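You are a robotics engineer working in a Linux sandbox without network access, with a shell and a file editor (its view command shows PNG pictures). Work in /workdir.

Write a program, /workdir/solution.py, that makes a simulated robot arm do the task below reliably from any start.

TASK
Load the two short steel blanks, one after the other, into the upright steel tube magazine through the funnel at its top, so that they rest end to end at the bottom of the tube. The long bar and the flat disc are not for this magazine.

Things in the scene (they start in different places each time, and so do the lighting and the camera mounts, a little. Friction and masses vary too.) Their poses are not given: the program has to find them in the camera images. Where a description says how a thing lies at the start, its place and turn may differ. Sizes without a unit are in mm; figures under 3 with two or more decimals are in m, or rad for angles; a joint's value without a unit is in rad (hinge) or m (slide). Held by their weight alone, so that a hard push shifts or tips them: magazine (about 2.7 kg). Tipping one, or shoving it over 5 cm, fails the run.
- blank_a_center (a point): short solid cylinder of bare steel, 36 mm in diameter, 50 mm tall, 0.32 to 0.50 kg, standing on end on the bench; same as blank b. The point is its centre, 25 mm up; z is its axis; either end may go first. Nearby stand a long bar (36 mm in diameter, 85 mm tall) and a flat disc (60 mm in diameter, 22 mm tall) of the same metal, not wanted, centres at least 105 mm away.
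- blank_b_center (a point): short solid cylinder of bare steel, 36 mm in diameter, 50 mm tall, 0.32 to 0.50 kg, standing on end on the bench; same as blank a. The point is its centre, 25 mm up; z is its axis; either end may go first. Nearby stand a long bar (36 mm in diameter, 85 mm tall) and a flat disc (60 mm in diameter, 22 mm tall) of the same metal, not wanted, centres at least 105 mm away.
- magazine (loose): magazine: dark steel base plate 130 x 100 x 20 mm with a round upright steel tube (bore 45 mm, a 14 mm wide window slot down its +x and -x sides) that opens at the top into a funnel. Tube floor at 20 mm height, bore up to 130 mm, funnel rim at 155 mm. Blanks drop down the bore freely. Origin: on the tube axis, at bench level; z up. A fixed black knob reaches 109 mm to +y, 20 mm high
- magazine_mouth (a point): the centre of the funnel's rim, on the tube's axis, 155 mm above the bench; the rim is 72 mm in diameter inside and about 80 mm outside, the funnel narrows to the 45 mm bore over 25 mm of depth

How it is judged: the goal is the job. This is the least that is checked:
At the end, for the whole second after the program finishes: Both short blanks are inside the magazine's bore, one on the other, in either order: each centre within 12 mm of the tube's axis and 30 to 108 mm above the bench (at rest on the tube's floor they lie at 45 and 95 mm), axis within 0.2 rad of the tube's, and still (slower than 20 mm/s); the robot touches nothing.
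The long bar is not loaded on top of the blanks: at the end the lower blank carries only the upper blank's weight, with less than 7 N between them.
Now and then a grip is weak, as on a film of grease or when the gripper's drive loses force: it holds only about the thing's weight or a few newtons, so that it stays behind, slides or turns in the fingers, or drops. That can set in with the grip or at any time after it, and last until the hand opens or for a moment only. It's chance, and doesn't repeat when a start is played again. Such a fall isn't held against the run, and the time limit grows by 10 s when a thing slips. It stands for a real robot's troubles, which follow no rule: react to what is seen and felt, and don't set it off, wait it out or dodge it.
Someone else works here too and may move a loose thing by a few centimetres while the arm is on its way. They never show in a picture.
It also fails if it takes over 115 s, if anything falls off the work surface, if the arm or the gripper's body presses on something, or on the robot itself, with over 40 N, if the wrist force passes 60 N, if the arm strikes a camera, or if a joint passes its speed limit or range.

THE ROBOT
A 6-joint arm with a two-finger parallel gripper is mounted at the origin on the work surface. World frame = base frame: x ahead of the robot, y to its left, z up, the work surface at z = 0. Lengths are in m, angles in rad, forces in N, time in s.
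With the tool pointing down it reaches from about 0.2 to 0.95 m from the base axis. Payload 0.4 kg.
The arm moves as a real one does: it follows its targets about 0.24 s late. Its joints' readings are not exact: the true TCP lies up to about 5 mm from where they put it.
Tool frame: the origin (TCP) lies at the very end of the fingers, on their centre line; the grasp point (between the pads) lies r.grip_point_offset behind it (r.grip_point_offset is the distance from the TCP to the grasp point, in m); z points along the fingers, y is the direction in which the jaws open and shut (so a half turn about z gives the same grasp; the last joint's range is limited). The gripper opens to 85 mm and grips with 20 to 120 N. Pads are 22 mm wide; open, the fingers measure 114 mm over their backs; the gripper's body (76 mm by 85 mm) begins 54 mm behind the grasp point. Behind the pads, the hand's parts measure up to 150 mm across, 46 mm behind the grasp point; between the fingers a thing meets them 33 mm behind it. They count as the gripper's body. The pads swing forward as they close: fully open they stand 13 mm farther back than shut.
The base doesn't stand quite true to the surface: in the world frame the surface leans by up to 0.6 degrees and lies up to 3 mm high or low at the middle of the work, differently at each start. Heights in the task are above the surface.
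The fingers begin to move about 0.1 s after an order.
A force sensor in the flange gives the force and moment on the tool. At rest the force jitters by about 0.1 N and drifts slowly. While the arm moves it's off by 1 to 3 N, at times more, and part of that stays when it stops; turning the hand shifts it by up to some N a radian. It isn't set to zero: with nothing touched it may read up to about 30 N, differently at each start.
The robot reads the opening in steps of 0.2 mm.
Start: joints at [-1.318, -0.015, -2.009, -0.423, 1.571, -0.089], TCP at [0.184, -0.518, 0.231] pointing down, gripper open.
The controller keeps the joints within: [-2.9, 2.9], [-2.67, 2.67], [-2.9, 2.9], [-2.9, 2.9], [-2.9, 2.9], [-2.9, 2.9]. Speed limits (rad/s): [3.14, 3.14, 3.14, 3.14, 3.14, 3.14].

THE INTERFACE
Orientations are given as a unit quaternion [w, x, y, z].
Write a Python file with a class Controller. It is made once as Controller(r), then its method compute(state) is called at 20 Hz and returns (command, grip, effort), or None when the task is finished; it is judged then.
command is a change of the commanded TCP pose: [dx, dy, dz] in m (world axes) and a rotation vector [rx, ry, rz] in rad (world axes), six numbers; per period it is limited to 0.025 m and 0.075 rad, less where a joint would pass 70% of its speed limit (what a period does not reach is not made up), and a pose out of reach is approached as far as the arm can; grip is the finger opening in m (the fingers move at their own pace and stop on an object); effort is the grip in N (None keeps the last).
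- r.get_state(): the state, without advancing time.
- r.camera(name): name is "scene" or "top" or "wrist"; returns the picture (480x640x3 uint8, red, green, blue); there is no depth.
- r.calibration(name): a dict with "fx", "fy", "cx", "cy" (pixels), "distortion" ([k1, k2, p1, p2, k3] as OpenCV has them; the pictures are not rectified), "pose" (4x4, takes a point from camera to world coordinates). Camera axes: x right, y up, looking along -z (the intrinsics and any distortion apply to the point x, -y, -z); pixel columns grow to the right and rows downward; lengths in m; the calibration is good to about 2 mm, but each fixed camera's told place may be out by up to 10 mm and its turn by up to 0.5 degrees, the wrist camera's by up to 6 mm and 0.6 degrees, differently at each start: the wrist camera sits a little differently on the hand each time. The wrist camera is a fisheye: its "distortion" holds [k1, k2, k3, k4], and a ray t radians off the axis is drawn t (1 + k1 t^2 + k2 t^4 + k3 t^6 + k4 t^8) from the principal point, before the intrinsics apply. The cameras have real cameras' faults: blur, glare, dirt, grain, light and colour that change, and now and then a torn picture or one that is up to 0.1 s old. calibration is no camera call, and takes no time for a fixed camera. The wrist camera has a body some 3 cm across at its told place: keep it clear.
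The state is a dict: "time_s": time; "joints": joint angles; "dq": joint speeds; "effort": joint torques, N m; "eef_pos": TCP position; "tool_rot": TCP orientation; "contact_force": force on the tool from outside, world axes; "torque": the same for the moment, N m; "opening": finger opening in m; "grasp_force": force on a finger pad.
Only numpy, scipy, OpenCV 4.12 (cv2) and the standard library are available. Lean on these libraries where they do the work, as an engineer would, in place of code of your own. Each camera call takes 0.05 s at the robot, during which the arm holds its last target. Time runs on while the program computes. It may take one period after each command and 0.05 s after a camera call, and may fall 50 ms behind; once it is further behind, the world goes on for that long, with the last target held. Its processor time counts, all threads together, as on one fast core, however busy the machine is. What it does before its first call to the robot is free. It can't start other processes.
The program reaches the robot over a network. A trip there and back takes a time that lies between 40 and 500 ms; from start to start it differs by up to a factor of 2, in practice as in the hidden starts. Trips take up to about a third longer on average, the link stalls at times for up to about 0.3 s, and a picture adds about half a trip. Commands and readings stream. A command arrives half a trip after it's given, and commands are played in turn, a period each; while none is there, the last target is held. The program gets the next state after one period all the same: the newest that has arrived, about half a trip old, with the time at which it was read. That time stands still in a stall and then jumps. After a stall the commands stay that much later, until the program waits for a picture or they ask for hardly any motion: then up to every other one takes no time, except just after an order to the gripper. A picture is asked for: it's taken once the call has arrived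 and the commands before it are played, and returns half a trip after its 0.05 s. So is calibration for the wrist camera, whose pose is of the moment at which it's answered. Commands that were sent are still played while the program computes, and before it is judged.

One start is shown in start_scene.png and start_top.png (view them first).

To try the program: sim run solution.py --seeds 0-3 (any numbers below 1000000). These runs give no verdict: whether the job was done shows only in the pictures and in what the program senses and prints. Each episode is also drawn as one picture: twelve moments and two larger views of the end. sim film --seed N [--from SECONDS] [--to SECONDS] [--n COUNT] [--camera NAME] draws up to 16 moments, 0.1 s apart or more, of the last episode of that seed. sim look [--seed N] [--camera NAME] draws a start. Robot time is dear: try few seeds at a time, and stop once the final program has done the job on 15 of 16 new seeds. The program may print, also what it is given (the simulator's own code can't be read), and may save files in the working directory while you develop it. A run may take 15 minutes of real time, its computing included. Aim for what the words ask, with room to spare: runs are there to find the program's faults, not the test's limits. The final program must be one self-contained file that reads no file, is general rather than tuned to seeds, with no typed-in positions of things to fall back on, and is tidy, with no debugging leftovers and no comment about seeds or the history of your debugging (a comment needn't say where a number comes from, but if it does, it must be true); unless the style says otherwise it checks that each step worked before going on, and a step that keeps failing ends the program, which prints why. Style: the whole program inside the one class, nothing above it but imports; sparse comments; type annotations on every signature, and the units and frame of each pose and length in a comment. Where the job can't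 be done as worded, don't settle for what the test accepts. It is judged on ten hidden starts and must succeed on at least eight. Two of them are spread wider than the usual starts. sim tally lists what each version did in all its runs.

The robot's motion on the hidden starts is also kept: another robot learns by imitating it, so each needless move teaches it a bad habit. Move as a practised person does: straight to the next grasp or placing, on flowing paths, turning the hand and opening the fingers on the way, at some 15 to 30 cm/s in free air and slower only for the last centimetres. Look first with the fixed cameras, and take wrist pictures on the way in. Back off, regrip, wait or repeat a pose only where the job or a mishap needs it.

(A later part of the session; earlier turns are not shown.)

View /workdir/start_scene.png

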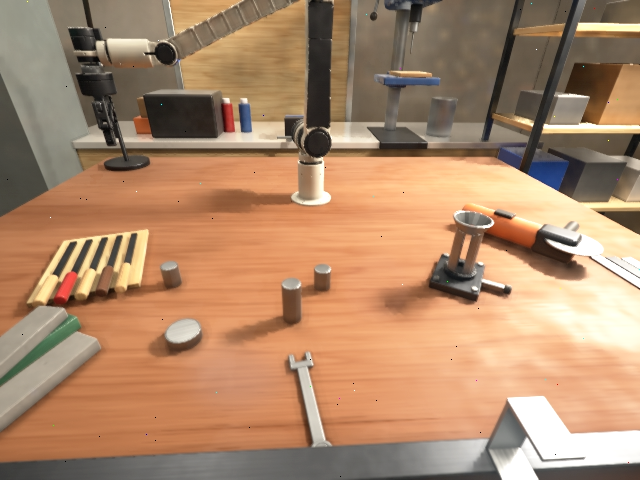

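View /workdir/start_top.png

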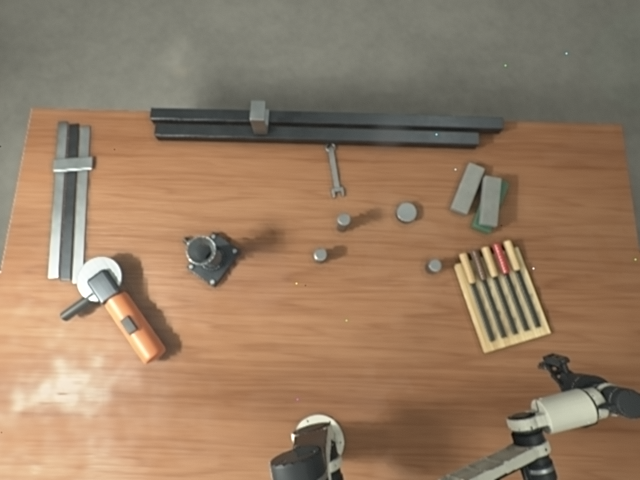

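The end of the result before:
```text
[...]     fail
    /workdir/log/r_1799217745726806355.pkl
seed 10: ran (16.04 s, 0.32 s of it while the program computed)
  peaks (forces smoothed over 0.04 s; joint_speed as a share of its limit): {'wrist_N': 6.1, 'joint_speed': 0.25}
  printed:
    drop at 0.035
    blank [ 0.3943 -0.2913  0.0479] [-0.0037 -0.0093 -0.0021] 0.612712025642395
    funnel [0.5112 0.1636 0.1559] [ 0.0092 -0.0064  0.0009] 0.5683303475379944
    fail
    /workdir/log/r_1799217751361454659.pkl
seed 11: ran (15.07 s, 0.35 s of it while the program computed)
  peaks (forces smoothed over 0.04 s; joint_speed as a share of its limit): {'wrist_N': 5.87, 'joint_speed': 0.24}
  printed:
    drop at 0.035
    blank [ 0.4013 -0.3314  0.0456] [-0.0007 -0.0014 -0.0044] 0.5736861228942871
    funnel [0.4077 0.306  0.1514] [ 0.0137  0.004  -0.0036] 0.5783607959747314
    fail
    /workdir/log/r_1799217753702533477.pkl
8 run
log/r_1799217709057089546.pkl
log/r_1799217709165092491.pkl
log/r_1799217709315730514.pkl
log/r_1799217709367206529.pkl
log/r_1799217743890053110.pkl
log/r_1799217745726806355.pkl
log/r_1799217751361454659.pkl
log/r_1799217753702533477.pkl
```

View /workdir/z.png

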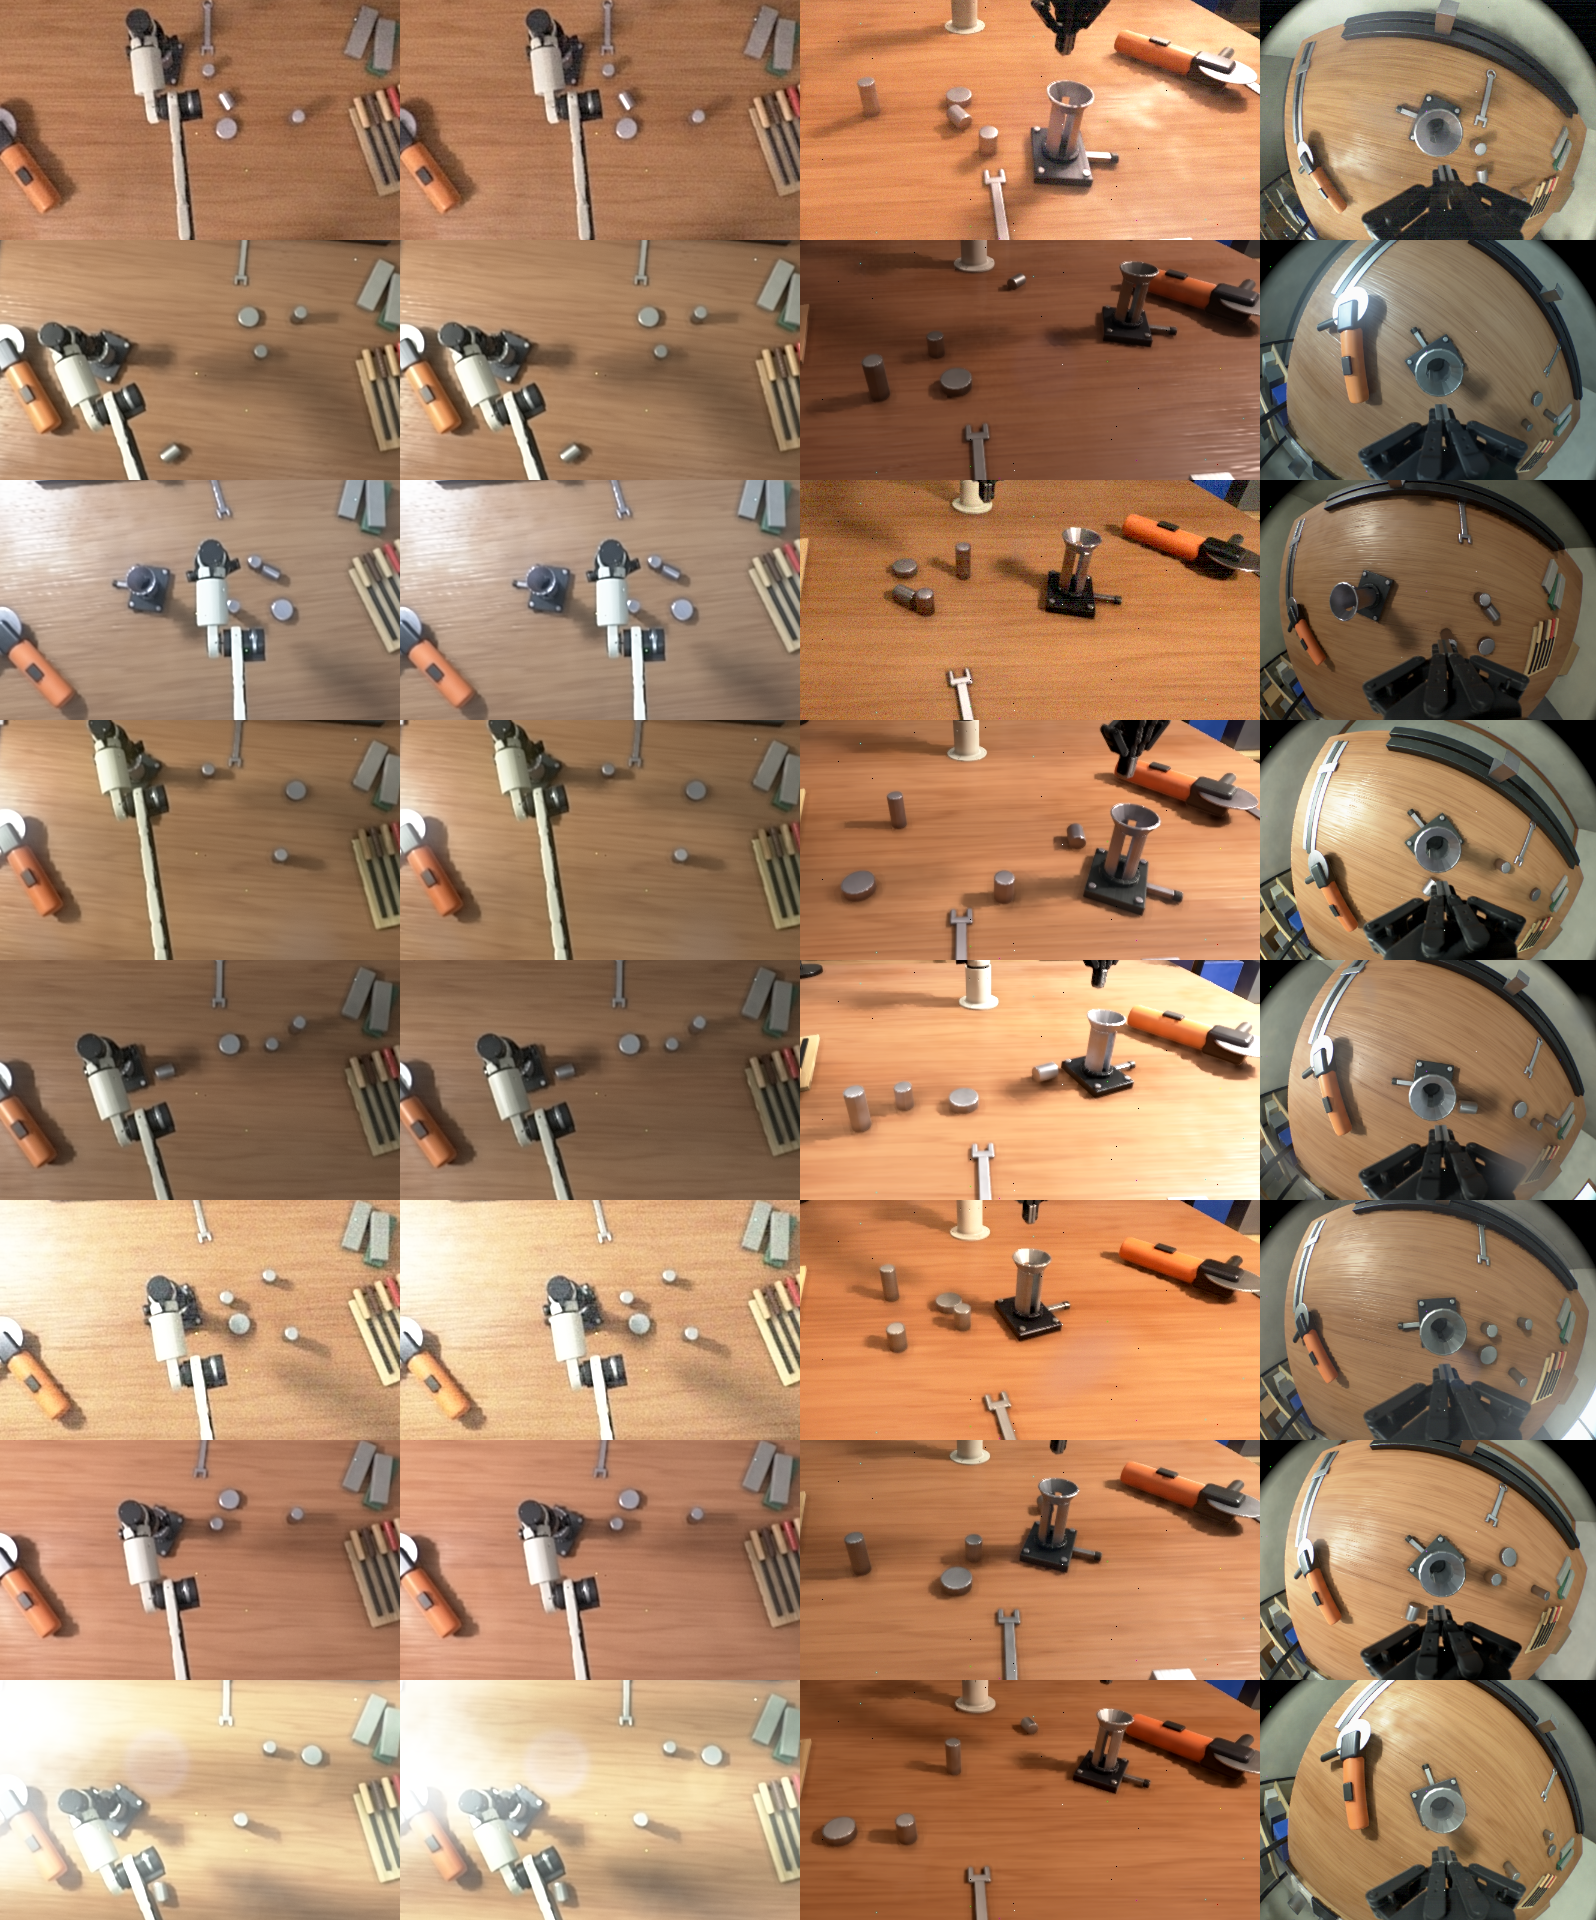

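```bash
cd /workdir; mkdir -p log/b; mv log/r_* log/b; cat > lv.py <<'E'
import pickle,glob,numpy as np,cv2,io,contextlib
from solution import Controller as C
from scipy.spatial.transform import Rotation as R
np.set_printoptions(precision=2,suppress=True,linewidth=200)
c=C(None)
def views(f):
    log,pics=pickle.load(open(f,'rb'));out=[]
    for n,im,st,cal in pics:
        if n=='wrist':
            c.pos=st['eef_pos'];c.rot=R.from_quat(st['tool_rot'],scalar_first=True)
            cal=dict(pics[-1][3] if pics[-1][0]=='wrist' else pics[-2][3]); cal['pose']=c.tool_pose()@cal['pose']; out.append((im,cal,st))
    return out
if __name__=='__main__':
  rows=[]
  for f in sorted(glob.glob('log/a/r_*'))[1:]:
    V=views(f); m=c.find_funnel(V[1][:2],V[1][2]['eef_pos']+[.025,.01,-.055]); row=[]
    for k in (1,2,4,5):
        im,cal,st=V[k]; L=c.brightness(im,1); out=[]
        for dz in (.135,.11,.085,.06,.047,.035,.023,.01,0,-.01,-.025):
            p=m-[0,0,dz+.0015]
            out.append(max(c.fit(s*L*3,cal,[c.ring(p,.0175)],np.eye(3)[:2]*.003)[1] for s in (1,-1)))
        print(k,np.array(out))
        uv=c.project(cal,m-[0,0,.03]); x,y=(uv-45).astype(int); cr=cv2.resize(im[y:y+90,x:x+90,::-1],(450,450),interpolation=cv2.INTER_CUBIC)
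        for dz,col in ((.085,(0,255,0)),(.035,(0,0,255))):
            for q in (c.project(cal,c.ring(m-[0,0,dz],.018))-[x,y]+.5)*5: cv2.circle(cr,np.int32(q),1,col,-1)
        row.append(cr)
    rows.append(np.hstack(row))
  row=[]
  for i,(x,y) in ((0,(420,290)),(2,(450,205)),(4,(395,245)),(6,(305,290))):
    im=views(sorted(glob.glob('log/b/r_*'))[i])[-1][0]; row.append(cv2.resize(im[y-30:y+30,x-30:x+30,::-1],(450,450),interpolation=cv2.INTER_CUBIC))
  cv2.imwrite('z.png',np.vstack(rows+[np.hstack(row)]))
E
python3 lv.py
```

View /workdir/z.png

```text
funnel [0.54 0.25 0.15] [0.01 0.   0.  ] 0.5080522894859314
1 [0.24 0.37 0.41 0.39 0.32 0.33 0.33 0.35 0.36 0.39 0.2 ]
2 [0.25 0.29 0.42 0.5  0.46 0.41 0.24 0.25 0.16 0.16 0.31]
4 [0.39 0.56 0.48 0.41 0.41 0.41 0.41 0.41 0.35 0.27 0.21]
5 [0.31 0.36 0.26 0.33 0.35 0.39 0.34 0.38 0.35 0.15 0.33]
funnel [0.42 0.24 0.15] [-0.01  0.01 -0.  ] 0.5216183662414551
1 [0.46 0.68 0.66 0.58 0.53 0.54 0.56 0.56 0.52 0.36 0.25]
2 [0.36 0.28 0.41 0.45 0.44 0.43 0.47 0.21 0.18 0.18 0.25]
4 [0.19 0.36 0.37 0.47 0.54 0.54 0.55 0.57 0.51 0.21 0.2 ]
5 [0.39 0.4  0.24 0.37 0.37 0.46 0.44 0.3  0.23 0.17 0.32]
funnel [0.64 0.29 0.16] [-0.  0.  0.] 0.5029532313346863
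1 [0.39 0.44 0.44 0.43 0.43 0.43 0.43 0.43 0.45 0.37 0.24]
2 [0.27 0.21 0.4  0.42 0.38 0.33 0.25 0.24 0.18 0.17 0.19]
4 [0.31 0.38 0.38 0.41 0.51 0.52 0.49 0.41 0.29 0.37 0.21]
5 [0.25 0.22 0.2  0.24 0.27 0.32 0.37 0.35 0.26 0.13 0.22]
```

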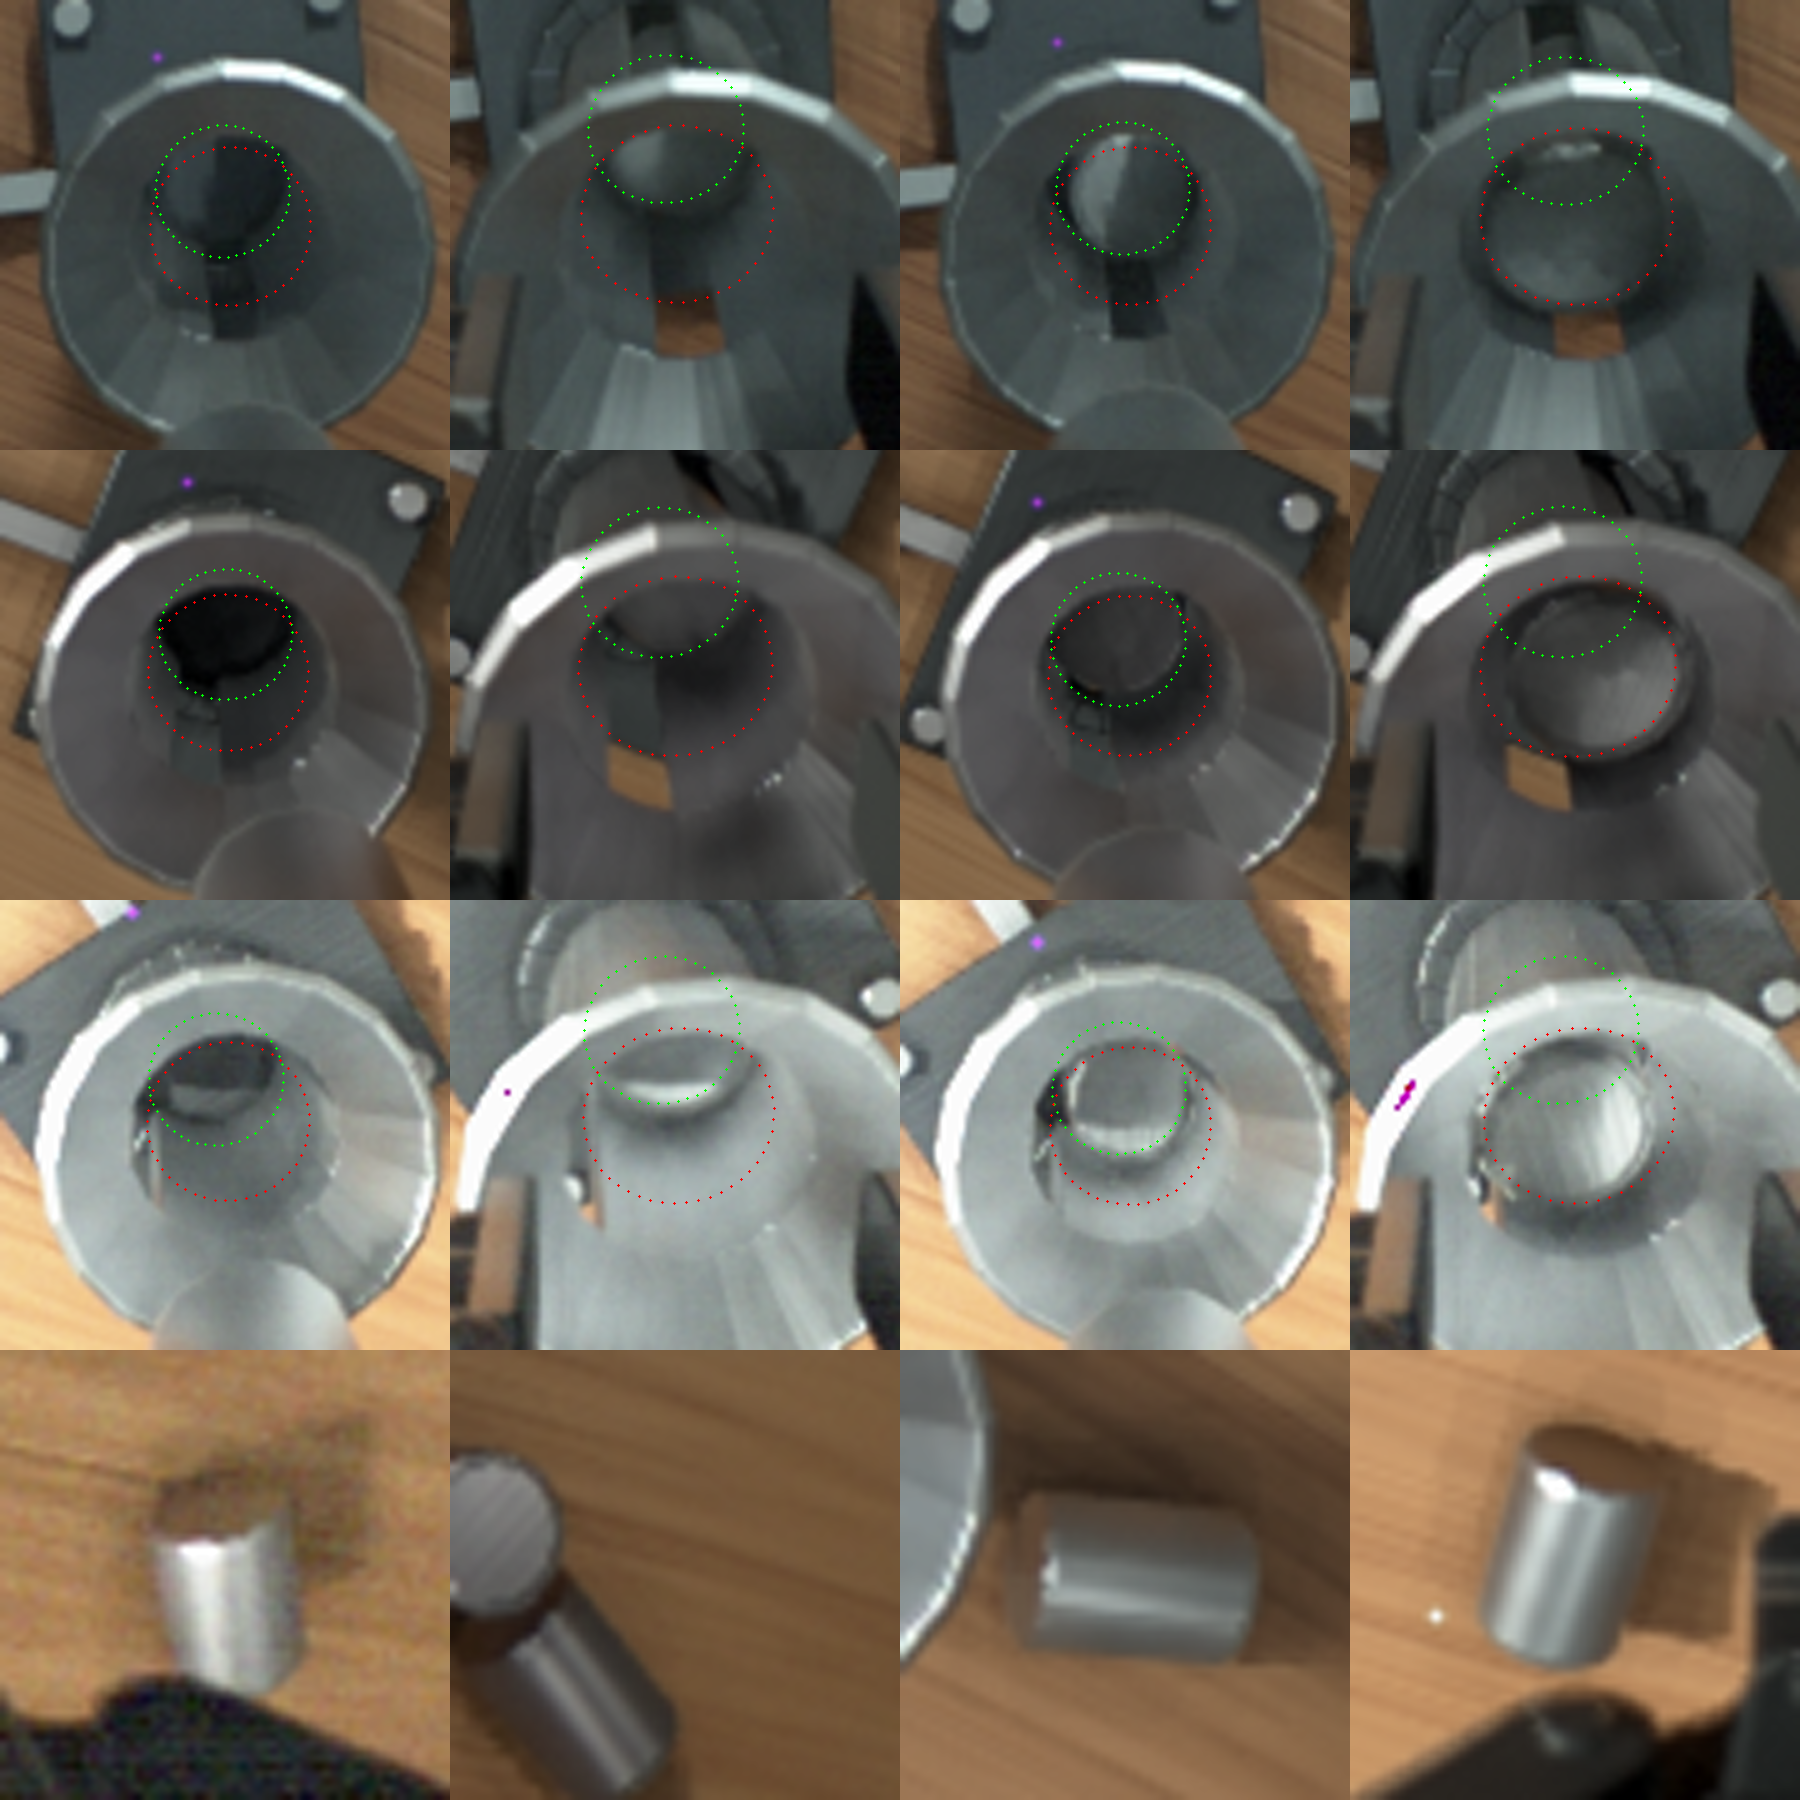

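```bash
cd /workdir; python3 - <<'E'
s=open('solution.py').read()
head='''from collections.abc import Callable, Generator
from typing import Any

import cv2
import numpy as np
from scipy import ndimage
from scipy.interpolate import BPoly
from scipy.spatial.transform import Rotation


class Controller:
    """Loads two steel blanks into the tube magazine.

    Lengths are in m, angles in rad, forces in N. Points and poses are in the
    world frame unless a comment says tool frame.
    """

    Steps = Generator[np.ndarray, None, Any]  # yields one command per period
    View = tuple[np.ndarray, dict]  # picture and its calibration

    PERIOD = 0.05  # s
    UP = np.array([0.0, 0.0, 1.0])
    RADIUS, LENGTH = 0.018, 0.050  # of a blank, m
    # Radius and height of each part's top circle as the cameras see it, m.
    PARTS = {"blank": (RADIUS, LENGTH), "bar": (RADIUS, 0.085),
             "disc": (0.030, 0.022), "funnel": (0.0387, 0.155)}
    CHAMFER = 0.0015  # m; the outline of a blank's top lies this far below it
    GRIP_DEPTH = 0.025  # m, TCP below the blank's top
    INSERT_DEPTH = 0.022  # m, blank's bottom below the rim at release
    OPEN, RELEASE = 0.070, 0.048  # finger openings, m
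    EFFORT, FIRM = 60.0, 35.0  # ordered grip and least pad force of a sound grip, N
    BUMP = 14.0  # N; a larger change of wrist force means the hand has met something
    CELL = 0.004  # m, cell size of the bench grid
    XS, YS = np.arange(0.12, 0.92, CELL), np.arange(-0.6, 0.6, CELL)  # bench grid, m

    def __init__(self, r: Any) -> None:
        self.r = r
        self.state: dict = {}
        self.pos = np.zeros(3)  # commanded TCP position
        self.rot = Rotation.identity()  # commanded TCP orientation
        self.grip = self.OPEN
        self.rest_force = np.zeros(3)  # wrist force before the present approach
        self.wrist: dict = {}  # wrist camera's calibration, pose in the tool frame
        self.mount_checked = False
        self.bench_z = 0.0  # height of the bench under the blanks, m
        self.parts: dict[str, np.ndarray] = {}  # top centres of funnel, disc and bar
        self.blanks: list[np.ndarray] = []  # top centres of the blanks on the bench
        self.vacant: list[np.ndarray] = []  # places where a look found no blank
        self.backdrop: dict[str, tuple] = {}  # the fixed cameras' first greyness views
        self.clutter = np.zeros(0)  # distance to other things on the bench grid, m
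        self.loaded = 0
        self.steps = self.run()

    def compute(self, state: dict) -> tuple[np.ndarray, float, float] | None:
        self.state = state
        try:
            return next(self.steps), self.grip, self.EFFORT
        except StopIteration:
            print("Both blanks are in the magazine.")
        except RuntimeError as reason:
            print(f"Stopped: {reason}.")
        return None

    # ---- The job ----

    def run(self) -> Steps:
        self.wrist = dict(self.r.calibration("wrist"))
        self.read_pose()
        self.wrist["pose"] = np.linalg.inv(self.tool_pose()) @ self.wrist["pose"]
        if not any(self.survey() for _ in range(4)):
            raise RuntimeError("the fixed cameras do not show all the parts")
        for _ in range(12):
            if self.loaded + len(self.blanks) < 2:
                yield from self.search()
            if self.blanks:
                self.blanks.sort(key=lambda top: np.linalg.norm(top - self.pos))
                if (yield from self.pick(self.blanks.pop(0))):
                    yield from self.load()
            if self.loaded == 2:
                yield from self.move([self.pos + 0.05 * self.UP])
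                return
        raise RuntimeError("picking and loading keep failing")

    def pick(self, guess: np.ndarray) -> Steps:
        """Grasps the standing blank whose top is near guess. False if that takes another try."""
        away = (guess - self.parts["funnel"]) * [1, 1, 0]
        distance = np.linalg.norm(away)
        spot = guess + away / distance * max(0.11 - distance, 0)
        spot[:2] *= max(0.3 / np.linalg.norm(spot[:2]), 1)
        rot = self.grasp_rotation(spot)
        self.forget(guess)
        yield from self.travel(spot + 0.05 * self.UP, rot)
        for _ in range(2):
            found = self.find_blank((yield from self.look()), guess)
            if found is not None:
                break
        else:
            print("No blank where one was expected.")
            self.vacant.append(guess)
            return False
        point, heading = found
        self.blanks = [top for top in self.blanks if np.linalg.norm((top - point)[:2]) > 0.028]
        if heading is not None:
            print("The blank lies on its side.")
            yield from self.stand_up(point, heading)
            return False
        self.bench_z = point[2] - self.LENGTH
        goal = point - self.GRIP_DEPTH * self.UP
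        if self.clearance(goal[None], Rotation.concatenate([rot]))[0] < 0.005:
            rot = self.grasp_rotation(point)
            yield from self.travel(point + 0.05 * self.UP, rot)
        return (yield from self.grasp(goal, rot))

    def grasp(self, goal: np.ndarray, rot: Rotation) -> Steps:
        """Comes down to goal and closes; backs off and returns False if no blank is held."""
        if (yield from self.descend(goal, rot)):
            self.grip = 0.0
            yield from self.wait(lambda: self.firm() or self.empty() or self.bumped(), 1.5)
            if self.holding() and not self.bumped():
                return True
        print("The grasp failed.")
        self.grip = self.OPEN
        yield from self.hold(4)
        yield from self.move([self.pos + 0.07 * self.UP])
        self.expect_blank(goal)
        return False

    def load(self) -> Steps:
        """Carries the held blank to the funnel, drops it in and counts the blanks in the tube."""
        origin, origin_rot = self.pos, self.rot

        def near_origin() -> bool:
            return bool(np.linalg.norm((self.state["eef_pos"] - origin)[:2]) < 0.03)

        def trouble() -> bool:
            return self.empty() or (near_origin() and not self.firm())

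        while not (yield from self.travel(*self.funnel_pose(0.01), carrying=True, abort=trouble)):
            print("The grip slipped.")
            at_origin = near_origin()
            yield from self.hold(14)
            if self.firm():
                continue
            if self.holding():
                above = np.r_[origin[:2], self.pos[2]]
                yield from self.move([above, origin + 0.012 * self.UP], origin_rot, 0.06, self.empty)
            self.grip = self.OPEN
            yield from self.hold(6)
            if at_origin:
                self.expect_blank(origin)
                return
            if np.linalg.norm((self.pos - self.parts["funnel"])[:2]) > 0.06:
                return
            break
        if not self.empty():
            yield from self.insert()
        self.grip = self.RELEASE
        yield from self.count_loaded()

    def insert(self) -> Steps:
        """Lowers the held blank into the funnel, unless it is lost first."""
        for attempt in range(4):
            if attempt:
                yield from self.move([self.pos + 0.03 * self.UP, self.funnel_pose(0.045)[0]])
            mouth = self.find_funnel((yield from self.look()))
            if mouth is not None:
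                self.parts["funnel"] = mouth
            if self.empty():
                return
            if mouth is None:
                continue
            goal = mouth + (self.LENGTH - self.GRIP_DEPTH - self.INSERT_DEPTH) * self.UP

            def arrived() -> bool:
                return self.state["eef_pos"][2] < goal[2] + 0.008

            if (yield from self.descend(goal, self.funnel_pose(0)[1])):
                yield from self.wait(lambda: arrived() or self.bumped(), 1.5)
                if arrived():
                    return
            print("The blank did not enter the funnel.")
        raise RuntimeError("the blank cannot be brought into the funnel")

    def count_loaded(self) -> Steps:
        for settle in (8, 2, 2):
            level = min(self.tube_level((yield from self.look(settle))), 2 - len(self.blanks))
            if level > self.loaded:
                self.loaded = level
                return
        print("No new blank is seen in the tube.")

    def search(self) -> Steps:
        """Looks for a lost blank: on the bench, then in the tube, then behind the arm."""
        yield from self.hold(10)
        if self.find_stray() or self.blanks:
            return
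        self.grip = self.OPEN
        yield from self.travel(*self.funnel_pose(0.02))
        mouth = self.find_funnel((yield from self.look()))
        if mouth is not None:
            self.parts["funnel"] = mouth
        yield from self.count_loaded()
        if self.loaded == 2:
            return
        for turn in (-0.7, -0.6):
            swing = Rotation.from_rotvec(turn * self.UP)
            yield from self.travel(swing.apply(self.pos), swing * self.rot)
            yield from self.hold(6)
            if self.find_stray():
                return
        raise RuntimeError("a blank is neither on the bench nor seen in the tube")

    def stand_up(self, centre: np.ndarray, heading: float) -> Steps:
        """Stands a lying blank on a free spot, or first lays it there if it is hemmed in."""
        # Gripped with the hand leaning 45 degrees one way, it stands when the hand leans the other.
        options = [(yaw, pitch, roll) for yaw in (heading, heading + np.pi) for pitch, roll in
                   [(45, 0), (-45, 0)] + [(p, r) for p in (0, -25, 25) for r in (0, -20, 20)]]
        leans = Rotation.from_euler("YX", [option[1:] for option in options], degrees=True)
        rots = self.down(np.array([option[0] for option in options])) * leans
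        goals = centre + rots.apply([0, 0, 0.007])
        bonus = [0.012 * (abs(pitch) == 45) - 0.004 * (roll != 0) for _, pitch, roll in options]
        score = np.minimum(self.clearance(goals, rots), 0.018) + bonus - ~self.reachable(goals, rots) * 1.0
        best = int(np.argmax(score - 0.001 * (rots * self.rot.inv()).magnitude()))
        if score[best] < -0.5:
            raise RuntimeError("the fallen blank is out of reach")
        yield from self.travel(goals[best] + 0.08 * self.UP, rots[best])
        yield from self.hold(10)
        if not (yield from self.grasp(goals[best], rots[best])):
            return
        upright = abs(options[best][1]) == 45
        height = self.bench_z + (self.LENGTH / 2 if upright else self.RADIUS)
        goal, rot = self.free_spot(height, leans[best].inv() if upright else leans[best], upright)
        if (yield from self.travel(goal + 0.06 * self.UP, rot, carrying=True, abort=self.empty)):
            yield from self.descend(goal, rot)
            yield from self.hold(6)
            if self.holding():
                self.expect_blank(goal)
        self.grip = self.OPEN
        yield from self.hold(8)
        yield from self.move([self.pos + 0.06 * self.UP])

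    def expect_blank(self, point: np.ndarray) -> None:
        self.blanks.append(np.r_[point[:2], self.bench_z + self.LENGTH])

    def holding(self) -> bool:
        return 0.028 < self.state["opening"] < 0.041 and self.state["grasp_force"] > 0.5

    def firm(self) -> bool:
        return self.holding() and self.state["grasp_force"] > self.FIRM

    def empty(self) -> bool:
        return self.state["opening"] < 0.028

    def bumped(self) -> bool:
        return bool(np.linalg.norm(self.state["contact_force"] - self.rest_force) > self.BUMP)

    # ---- Planning ----

    @staticmethod
    def down(yaw: float | np.ndarray) -> Rotation:
        """Tool pointing down, its camera side (tool x) heading along yaw."""
        return Rotation.from_euler("z", yaw) * Rotation.from_euler("x", np.pi)

    def funnel_pose(self, short: float) -> tuple[np.ndarray, Rotation]:
        """TCP pose above the funnel, short (m) of its axis so that more of the rim is in view."""
        mouth = self.parts["funnel"]
        rot = self.down(np.arctan2(mouth[1], mouth[0]))
        return mouth + rot.apply([-short, 0, -0.058]), rot

    def grasp_rotation(self, top: np.ndarray) -> Rotation:
        """The least turn of the wrist that leaves the open hand room around a standing blank."""
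        turns = np.radians(np.arange(-120, 121, 10))
        rots = self.down(np.arctan2(top[1], top[0]) + turns)
        goals = np.tile(top - self.GRIP_DEPTH * self.UP, (len(turns), 1))
        return rots[int(np.argmax(np.minimum(self.clearance(goals, rots), 0.03) - 0.005 * abs(turns)))]

    def free_spot(self, height: float, lean: Rotation, upright: bool) -> tuple[np.ndarray, Rotation]:
        """TCP pose that sets the held blank down in the open, its centre at height."""
        # A blank laid across the arm's reach can be gripped with a lean to either side.
        turns = np.radians([-90, -45, 0, 45, 90] if upright else [-90, 90])
        reach, bearing, turn = (grid.ravel() for grid in np.meshgrid(
            np.arange(0.38, 0.66, 0.03), np.arange(-0.7, 0.71, 0.07), turns))
        centres = np.c_[reach * np.cos(bearing), reach * np.sin(bearing), np.full_like(reach, height)]
        rots = self.down(bearing + turn) * lean
        goals = centres + rots.apply([0, 0, 0.007])
        room = np.min([self.room(centres)] + [np.linalg.norm((centres - top)[:, :2], axis=1) - 0.02
                                              for top in self.blanks], axis=0)
        score = (np.minimum(self.clearance(goals, rots), 0.03) + np.minimum(room, 0.07 if upright else 0.11)
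                 - 0.06 * np.linalg.norm(goals - self.pos, axis=1)
                 - 0.006 * (rots * self.rot.inv()).magnitude() - ~self.reachable(goals, rots) * 1.0)
        best = int(score.argmax())
        return goals[best], rots[best]

    def room(self, points: np.ndarray) -> np.ndarray:
        """Distance along the bench from each point to the nearest clutter."""
        cells = (points[..., :2] - [self.XS[0], self.YS[0]]) / self.CELL
        return ndimage.map_coordinates(self.clutter, np.moveaxis(cells, -1, 0), order=1, mode="nearest")

    def clearance(self, path: np.ndarray, rots: Rotation, carrying: bool = False) -> np.ndarray:
        """Gap between the hand and the things on the bench at each TCP pose."""
        # Balls (x, y, z, radius; tool frame) stand for fingers, knuckles, body, camera and load.
        half = self.RADIUS if carrying else self.OPEN / 2
        balls = [[0, side * y, z, radius] for side in (-1, 1) for y, z, radius in (
            (half + 0.002, -0.014, 0.01), (half + 0.01, -0.04, 0.014), (0.055, -0.075, 0.02))]
        balls += [[0, 0, z, 0.046] for z in (-0.11, -0.16, -0.21)] + [[*self.wrist["pose"][:3, 3], 0.025]]
        balls = np.array(balls + [[0, 0, 0.01, 0.024]] * carrying)
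        centres = path[:, None] + balls[:, :3] @ rots.as_matrix().transpose(0, 2, 1)
        posts = [(top, self.PARTS[kind][0]) for kind, top in self.parts.items()]
        posts += [(top, self.RADIUS) for top in self.blanks]
        gaps = [(np.linalg.norm(centres[..., :2] - top[:2], axis=-1) - radius, centres[..., 2] - top[2])
                for top, radius in posts]
        gaps.append((self.room(centres), centres[..., 2] - 0.04))
        return (np.linalg.norm(np.maximum(gaps, 0), axis=1).min(axis=0) - balls[:, 3]).min(axis=1)

    def reachable(self, path: np.ndarray, rots: Rotation) -> np.ndarray:
        """Whether the arm takes each TCP pose well inside its ranges and clear of the bench."""
        # Arm dimensions, m: shoulder height, sideways offset, wrist link, wrist to TCP.
        shoulder, offset, link, hand = 0.2116, 0.049, 0.1661, 0.2137
        tool_x, tool_z = rots.apply([1, 0, 0]), rots.apply([0, 0, 1])
        wrist = path - hand * tool_z
        base = np.arctan2(wrist[:, 1], wrist[:, 0]) - np.arcsin(
            offset / np.maximum(np.linalg.norm(wrist[:, :2], axis=1), offset))
        outward = np.c_[np.cos(base), np.sin(base), 0 * base]
        along = np.cross(tool_z, np.cross(self.UP, outward))
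        along /= np.linalg.norm(along, axis=1, keepdims=True)
        forearm_end = wrist - link * along
        ahead, height = (forearm_end * outward).sum(axis=1), forearm_end[:, 2]
        twist = np.arccos(np.clip((along * tool_x).sum(axis=1), -1, 1))
        stretch = np.hypot(ahead, height - shoulder)
        return (ahead > 0.06) & (stretch > 0.125) & (stretch < 0.8) & (height > 0.11) & (twist < 2.75)

    # ---- Motion ----

    def read_pose(self) -> None:
        """Takes the resting arm's reading as the commanded pose."""
        self.state = self.r.get_state()
        self.pos = np.array(self.state["eef_pos"])
        self.rot = Rotation.from_quat(self.state["tool_rot"], scalar_first=True)

    def tool_pose(self) -> np.ndarray:
        pose = np.eye(4)
        pose[:3, :3], pose[:3, 3] = self.rot.as_matrix(), self.pos
        return pose

    def hold(self, periods: int) -> Steps:
        for _ in range(periods):
            yield np.zeros(6)

    def wait(self, done: Callable[[], bool], seconds: float) -> Steps:
        for _ in range(round(seconds / self.PERIOD)):
            if done():
                return
            yield np.zeros(6)

    def curve(self, points: list[np.ndarray], rot: Rotation, u: np.ndarray) -> tuple[np.ndarray, Rotation]:
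        """TCP poses at u (0 to 1) on the Bezier curve from the commanded pose to points[-1], rot."""
        def yaw_and_lean(pos: np.ndarray, rot: Rotation) -> np.ndarray:
            # Counting yaw from the arm's bearing keeps the last joint from passing its stop.
            bearing = np.arctan2(pos[1], pos[0])
            *_, z, w = (self.down(bearing).inv() * rot).as_quat(canonical=True)
            yaw = bearing - 2 * np.arctan2(z, w)
            return np.r_[yaw, (self.down(yaw).inv() * rot).as_rotvec()]

        first, last = yaw_and_lean(self.pos, self.rot), yaw_and_lean(points[-1], rot)
        angles = first + np.outer(u * u * (3 - 2 * u), last - first)
        path = BPoly(np.array([self.pos, *points])[:, None], [0, 1])(u)
        return path, self.down(angles[:, 0]) * Rotation.from_rotvec(angles[:, 1:])

    def move(self, points: list[np.ndarray], rot: Rotation | None = None, final_speed: float = 0.3,
             abort: Callable[[], bool] | None = None) -> Steps:
        """Follows a curve, at final_speed (m/s) for the last 25 mm. False if aborted."""
        rot = self.rot if rot is None else rot
        u = np.linspace(0, 1, 200)
        path, rots = self.curve(points, rot, u)
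        turn = (rots[1:] * rots[:-1].inv()).magnitude()
        step = np.maximum(np.linalg.norm(np.diff(path, axis=0), axis=1), 0.26 * turn) + 1e-9
        done = np.cumsum(step) - step / 2
        left = step.sum() - done
        speed = np.min([np.full_like(done, 0.29), np.sqrt(1.6 * done), np.sqrt(1.2 * left),
                        np.sqrt(final_speed ** 2 + 1.2 * np.maximum(left - 0.025, 0))], axis=0)
        times = np.r_[0, np.cumsum(step / speed)]
        u = np.interp(np.arange(-0.1, times[-1] + 0.15, self.PERIOD), times, u)
        u = np.r_[ndimage.uniform_filter1d(u, 5, mode="nearest"), 1]
        for pos, rot in zip(*self.curve(points, rot, u)):
            if abort is not None and abort():
                return False
            command = np.r_[pos - self.pos, (rot * self.rot.inv()).as_rotvec()]
            self.pos, self.rot = pos, rot
            yield command
        return True

    def travel(self, goal: np.ndarray, rot: Rotation, carrying: bool = False,
               abort: Callable[[], bool] | None = None) -> Steps:
        """Moves on the lowest arc that clears everything; an empty hand opens on the way."""
        start = self.pos
        for rise in np.arange(0.0, 0.25, 0.02):
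            points = [np.r_[start[:2], max(start[2], goal[2]) + rise]] * (2 if carrying else 1)
            points += [goal + (rise + 0.02) * self.UP, goal]
            path, rots = self.curve(points, rot, np.linspace(0, 1, 60))
            gap = self.clearance(path, rots, carrying)
            gone, left = (np.linalg.norm((path - end)[:, :2], axis=1) for end in (start, goal))
            if np.all(gap >= np.minimum(np.minimum(gap[0] + gone / 2, gap[-1] + left / 2) - 0.004, 0.025)):
                break

        def watch() -> bool:
            if not carrying and np.linalg.norm(self.pos - start) > 0.03:
                self.grip = self.OPEN
            return abort is not None and abort()

        return (yield from self.move(points, rot, abort=watch))

    def descend(self, goal: np.ndarray, rot: Rotation) -> Steps:
        """Lines up with goal, then comes down on it. False if the hand meets something."""
        self.rest_force = self.state["contact_force"]
        above = np.r_[goal[:2], self.pos[2]]
        return (yield from self.move([above, above, (above + goal) / 2, goal], rot, 0.06, self.bumped))

'''
vis=s[s.index('    # ---- Vision ----'):s.index('    def find_blank(')]
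vis=vis.replace("        print('mount', shift.round(4), score)\n","").replace('settle: int = 6','settle: int = 5')
vis=vis.replace('''        for _, place, _ in found[2:]:
            free[''','''        for place in self.blanks:
            free[''').replace('''        self.clutter = ndimage.distance_transform_edt(free) * self.CELL
        return True
''','''        self.clutter = ndimage.distance_transform_edt(free) * self.CELL
        self.backdrop = views
        return True

    def forget(self, top: np.ndarray) -> None:
        """Wipes a blank from the first views, so that one turning up there counts as new."""
        for grey, cal in self.backdrop.values():
            outline = np.vstack([self.ring(top - z * self.UP, 0.035) for z in (0, self.LENGTH)])
            cv2.fillConvexPoly(grey, cv2.convexHull(self.project(cal, outline).astype(np.int32)), 0)

    def find_stray(self) -> bool:
        """Notes a blank-sized patch of steel that was not on the bench at first."""
        for name, (before, cal) in self.backdrop.items():
            new = self.greyness(self.r.camera(name), True) - cv2.dilate(before, np.ones((3, 3)))
            plane = self.unwarp(new, cal, self.XS, self.YS, 0.035)
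            mask = cv2.morphologyEx((plane > 0.25).astype(np.uint8), cv2.MORPH_OPEN, np.ones((3, 3)))
            # The arm shows as one large patch; specks beside it are taken as part of it.
            _, groups, extent, _ = cv2.connectedComponentsWithStats(cv2.dilate(mask, np.ones((3, 3))))
            strays = []
            for group in np.flatnonzero(extent[:, 2:4].max(axis=1) * self.CELL < 0.1):
                cells = np.argwhere((groups == group) & (mask > 0))
                place = np.r_[cells.mean(axis=0) * self.CELL + [self.XS[0], self.YS[0]], 0]
                amount = plane[tuple(cells.T)].sum() * self.CELL ** 2
                known = [(p, 0.03) for p in self.blanks + self.vacant] + [(self.parts["funnel"], 0.05)]
                if amount > 2.5e-4 and all(np.linalg.norm((place - p)[:2]) > d for p, d in known):
                    strays.append((amount, *place))
            if strays:
                self.expect_blank(np.array(max(strays)[1:]))
                return True
        return False
''')
tail='''    def find_blank(self, view: View, guess: np.ndarray) -> tuple[np.ndarray, float | None] | None:
        """The blank near guess: (top centre, None) if it stands, (centre, axis heading) if it lies."""
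        picture, cal = view
        grey = self.greyness(picture)
        offsets = np.arange(-0.1, 0.1, 0.002)
        plane = self.unwarp(grey, cal, guess[0] + offsets, guess[1] + offsets, 0.045)
        response = self.roundness(plane, 5.5, 13) - 4 * np.hypot(*np.meshgrid(offsets, offsets))
        peaks = np.argwhere((response == ndimage.maximum_filter(response, 15)) & (response > 0))
        for cell in peaks[np.argsort(-response[tuple(peaks.T)])[:3]]:
            centre = np.r_[guess[:2] + offsets[cell], self.LENGTH]
            top, standing = self.fit_circle(grey, cal, centre, self.RADIUS, 0.008)
            if standing < 0.5:
                middle, heading, lying = self.fit_lying(grey, cal, centre)
                if lying > max(standing, 0.3):
                    return middle, heading
            if standing > 0.38 and abs(top[2] + self.CHAMFER - self.LENGTH) < 0.016:
                return top + self.CHAMFER * self.UP, None
        return None

    def fit_lying(self, grey: np.ndarray, cal: dict, guess: np.ndarray) -> tuple[np.ndarray, float, float]:
        """Centre, axis heading and score of a lying blank, of which only the upper side shows grey."""
        angles = np.radians(np.linspace(75, -75, 11))
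        end = np.c_[np.full(11, self.LENGTH / 2), self.RADIUS * np.sin(angles), self.RADIUS * np.cos(angles)]
        half = np.vstack([np.linspace(end[0] * [-1, 1, 1], end[0], 13)[:-1], end])
        outline = np.vstack([half, half[1:] * [-1, -1, 1]])

        def best_fit(centre: np.ndarray, headings: np.ndarray, span: float) -> tuple[np.ndarray, float, float]:
            fits = [self.fit(grey, cal, [centre + Rotation.from_euler("z", heading).apply(outline)],
                             np.eye(3)[:2] * span) for heading in headings]
            best = int(np.argmax([score for _, score in fits]))
            return centre + fits[best][0], headings[best], fits[best][1]

        centre = np.r_[guess[:2], self.bench_z + self.RADIUS]
        centre, heading, _ = best_fit(centre, np.arange(0, np.pi, 0.2), 0.02)
        return best_fit(centre, heading + np.arange(-0.16, 0.17, 0.04), 0.004)

    def find_funnel(self, view: View) -> np.ndarray | None:
        """Centre of the funnel's rim, near where it was last seen."""
        picture, cal = view
        radius, height = self.PARTS["funnel"]
        image = np.dstack([self.greyness(picture), self.brightness(picture, 1)])
        fits = []
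        for offset in np.ndindex(5, 5):
            centre = self.parts["funnel"] + np.r_[np.array(offset) - 2, 0] * 0.03
            shift, score = self.fit(image, cal, [self.ring(centre, radius)], np.eye(3)[:2] * 0.015)
            fits.append((score, *(centre + shift)))
        score, mouth = max(((score, mouth) for mouth, score in (
            self.fit_circle(image, cal, np.array(fit[1:]), radius, 0.005) for fit in sorted(fits)[-3:])),
            key=lambda fit: fit[0])
        return mouth if score > 0.33 and abs(mouth[2] - height) < 0.016 else None

    def tube_level(self, view: View) -> int:
        """How many blanks lie in the tube, from the far edge of the upper one's top."""
        picture, cal = view
        image = 4 * self.brightness(picture, 1)
        mouth = self.parts["funnel"]
        away = (mouth - cal["pose"][:3, 3])[:2]
        angles = np.arctan2(away[1], away[0]) + np.linspace(1.1, -1.1, 25)
        arc = mouth + self.RADIUS * np.c_[np.cos(angles), np.sin(angles), 0 * angles]
        for level, depth in ((2, 0.035), (1, 0.085)):  # m, top below the rim
            _, score = self.fit(image, cal, [arc - (depth + self.CHAMFER) * self.UP], np.eye(3)[:2] * 0.004)
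            if score > 0.4:
                return level
        return 0
'''
open('solution.py','w').write(head+vis+tail)
E
cat > off.py <<'E'
from lv import *
def spy(name):
    f=getattr(C,name)
    def g(*a,**k):
        o=f(*a,**k); rec.append(o[-1]); return o
    return f,g
rec=[]
F,G=spy('fit')
for f in sorted(glob.glob('log/a/r_*'))[1:]:
    V=views(f); c.parts={'funnel':V[1][2]['eef_pos']+[.025,.01,-.055]}; c.parts['funnel']=c.find_funnel(V[1][:2])
    for k in (1,2,4,5):
        rec.clear(); C.fit=G; l=c.tube_level(V[k][:2]); C.fit=F; print(k,l,np.array(rec))
class Rb:
    def __init__(s,p): s.p=p
    def camera(s,n): return [x for x in s.p if x[0]==n][s.k][1]
    def calibration(s,n): return [x for x in s.p if x[0]==n][0][3]
rows=[]
for f in sorted(glob.glob('log/b/r_*')):
    log,pics=pickle.load(open(f,'rb')); c.r=Rb(pics); c.r.k=0; c.survey(); c.vacant=[]
    c.blanks.sort(key=lambda t:np.linalg.norm(t-log[0][1])); c.forget(c.blanks.pop(0)); c.r.k=-1
    V=views(f); ok=c.find_stray(); print(ok,c.blanks[-1], c.parts['funnel'])
    im,cal,_=V[-1]; res=c.find_blank((im,cal),c.blanks[-1]); print('   ',res, c.fit_lying(c.greyness(im),cal,c.blanks[-1]), c.fit_circle(c.greyness(im),cal,c.blanks[-1],.018,.012)[1])
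    t=pics[-1][1].copy(); cv2.circle(t,np.int32(c.project(pics[-1][3],c.blanks[-1])),14,(0,255,0),1); rows.append(t[150:390,100:500,::-1])
cv2.imwrite('z.png',np.vstack([np.hstack(rows[:4]),np.hstack(rows[4:])]))
E
python3 off.py
```

View /workdir/z.png

```text
1 0 [0.25 0.35]
2 1 [0.17 0.59]
4 1 [0.11 0.64]
5 2 [0.69]
1 0 [0.07 0.18]
2 1 [0.03 0.65]
4 1 [0.06 0.75]
5 2 [0.71]
1 0 [0.1  0.21]
2 1 [0.16 0.69]
4 1 [0.32 0.7 ]
5 2 [0.63]
True [ 0.51 -0.03  0.05] [0.63 0.15 0.15]
    (array([ 0.51, -0.03,  0.02]), np.float64(0.56)) (array([ 0.51, -0.03,  0.02]), np.float64(0.56), 0.44035589694976807) 0.39737507700920105
True [0.18 0.11 0.05] [0.42 0.33 0.15]
    None (array([0.21, 0.14, 0.02]), np.float64(2.88), 0.12946480512619019) 0.0
True [ 0.51 -0.15  0.05] [0.5  0.2  0.15]
    (array([ 0.54, -0.11,  0.04]), None) (array([ 0.51, -0.15,  0.02]), np.float64(0.96), 0.45313742756843567) 0.4014029800891876
True [0.5  0.24 0.05] [0.63 0.27 0.15]
    (array([0.51, 0.23, 0.02]), np.float64(3.0)) (array([0.51, 0.23, 0.02]), np.float64(3.0), 0.32860130071640015) 0.2961699664592743
True [0.47 0.14 0.05] [0.48 0.25 0.15]
    (array([0.47, 0.14, 0.02]), np.float64(1.92)) (array([0.47, 0.14, 0.02]), np.float64(1.92), 0.4540491998195648) 0.39177027344703674
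True [ 0.53 -0.02  0.05] [0.49 0.12 0.15]
    (array([ 0.52, -0.03,  0.05]), None) (array([ 0.52, -0.03,  0.02]), np.float64(1.4000000000000001), 0.3642787039279938) 0.5637673139572144
False [0.53 0.   0.05] [0.5  0.17 0.15]
    (array([ 0.53, -0.01,  0.04]), None) (array([ 0.54, -0.01,  0.02]), np.float64(0.92), 0.3045385479927063) 0.6480534672737122
True [0.21 0.15 0.05] [0.39 0.3  0.15]
    None (array([0.2 , 0.13, 0.02]), np.float64(0.76), 0.1837572604417801) 0.1454707533121109
```

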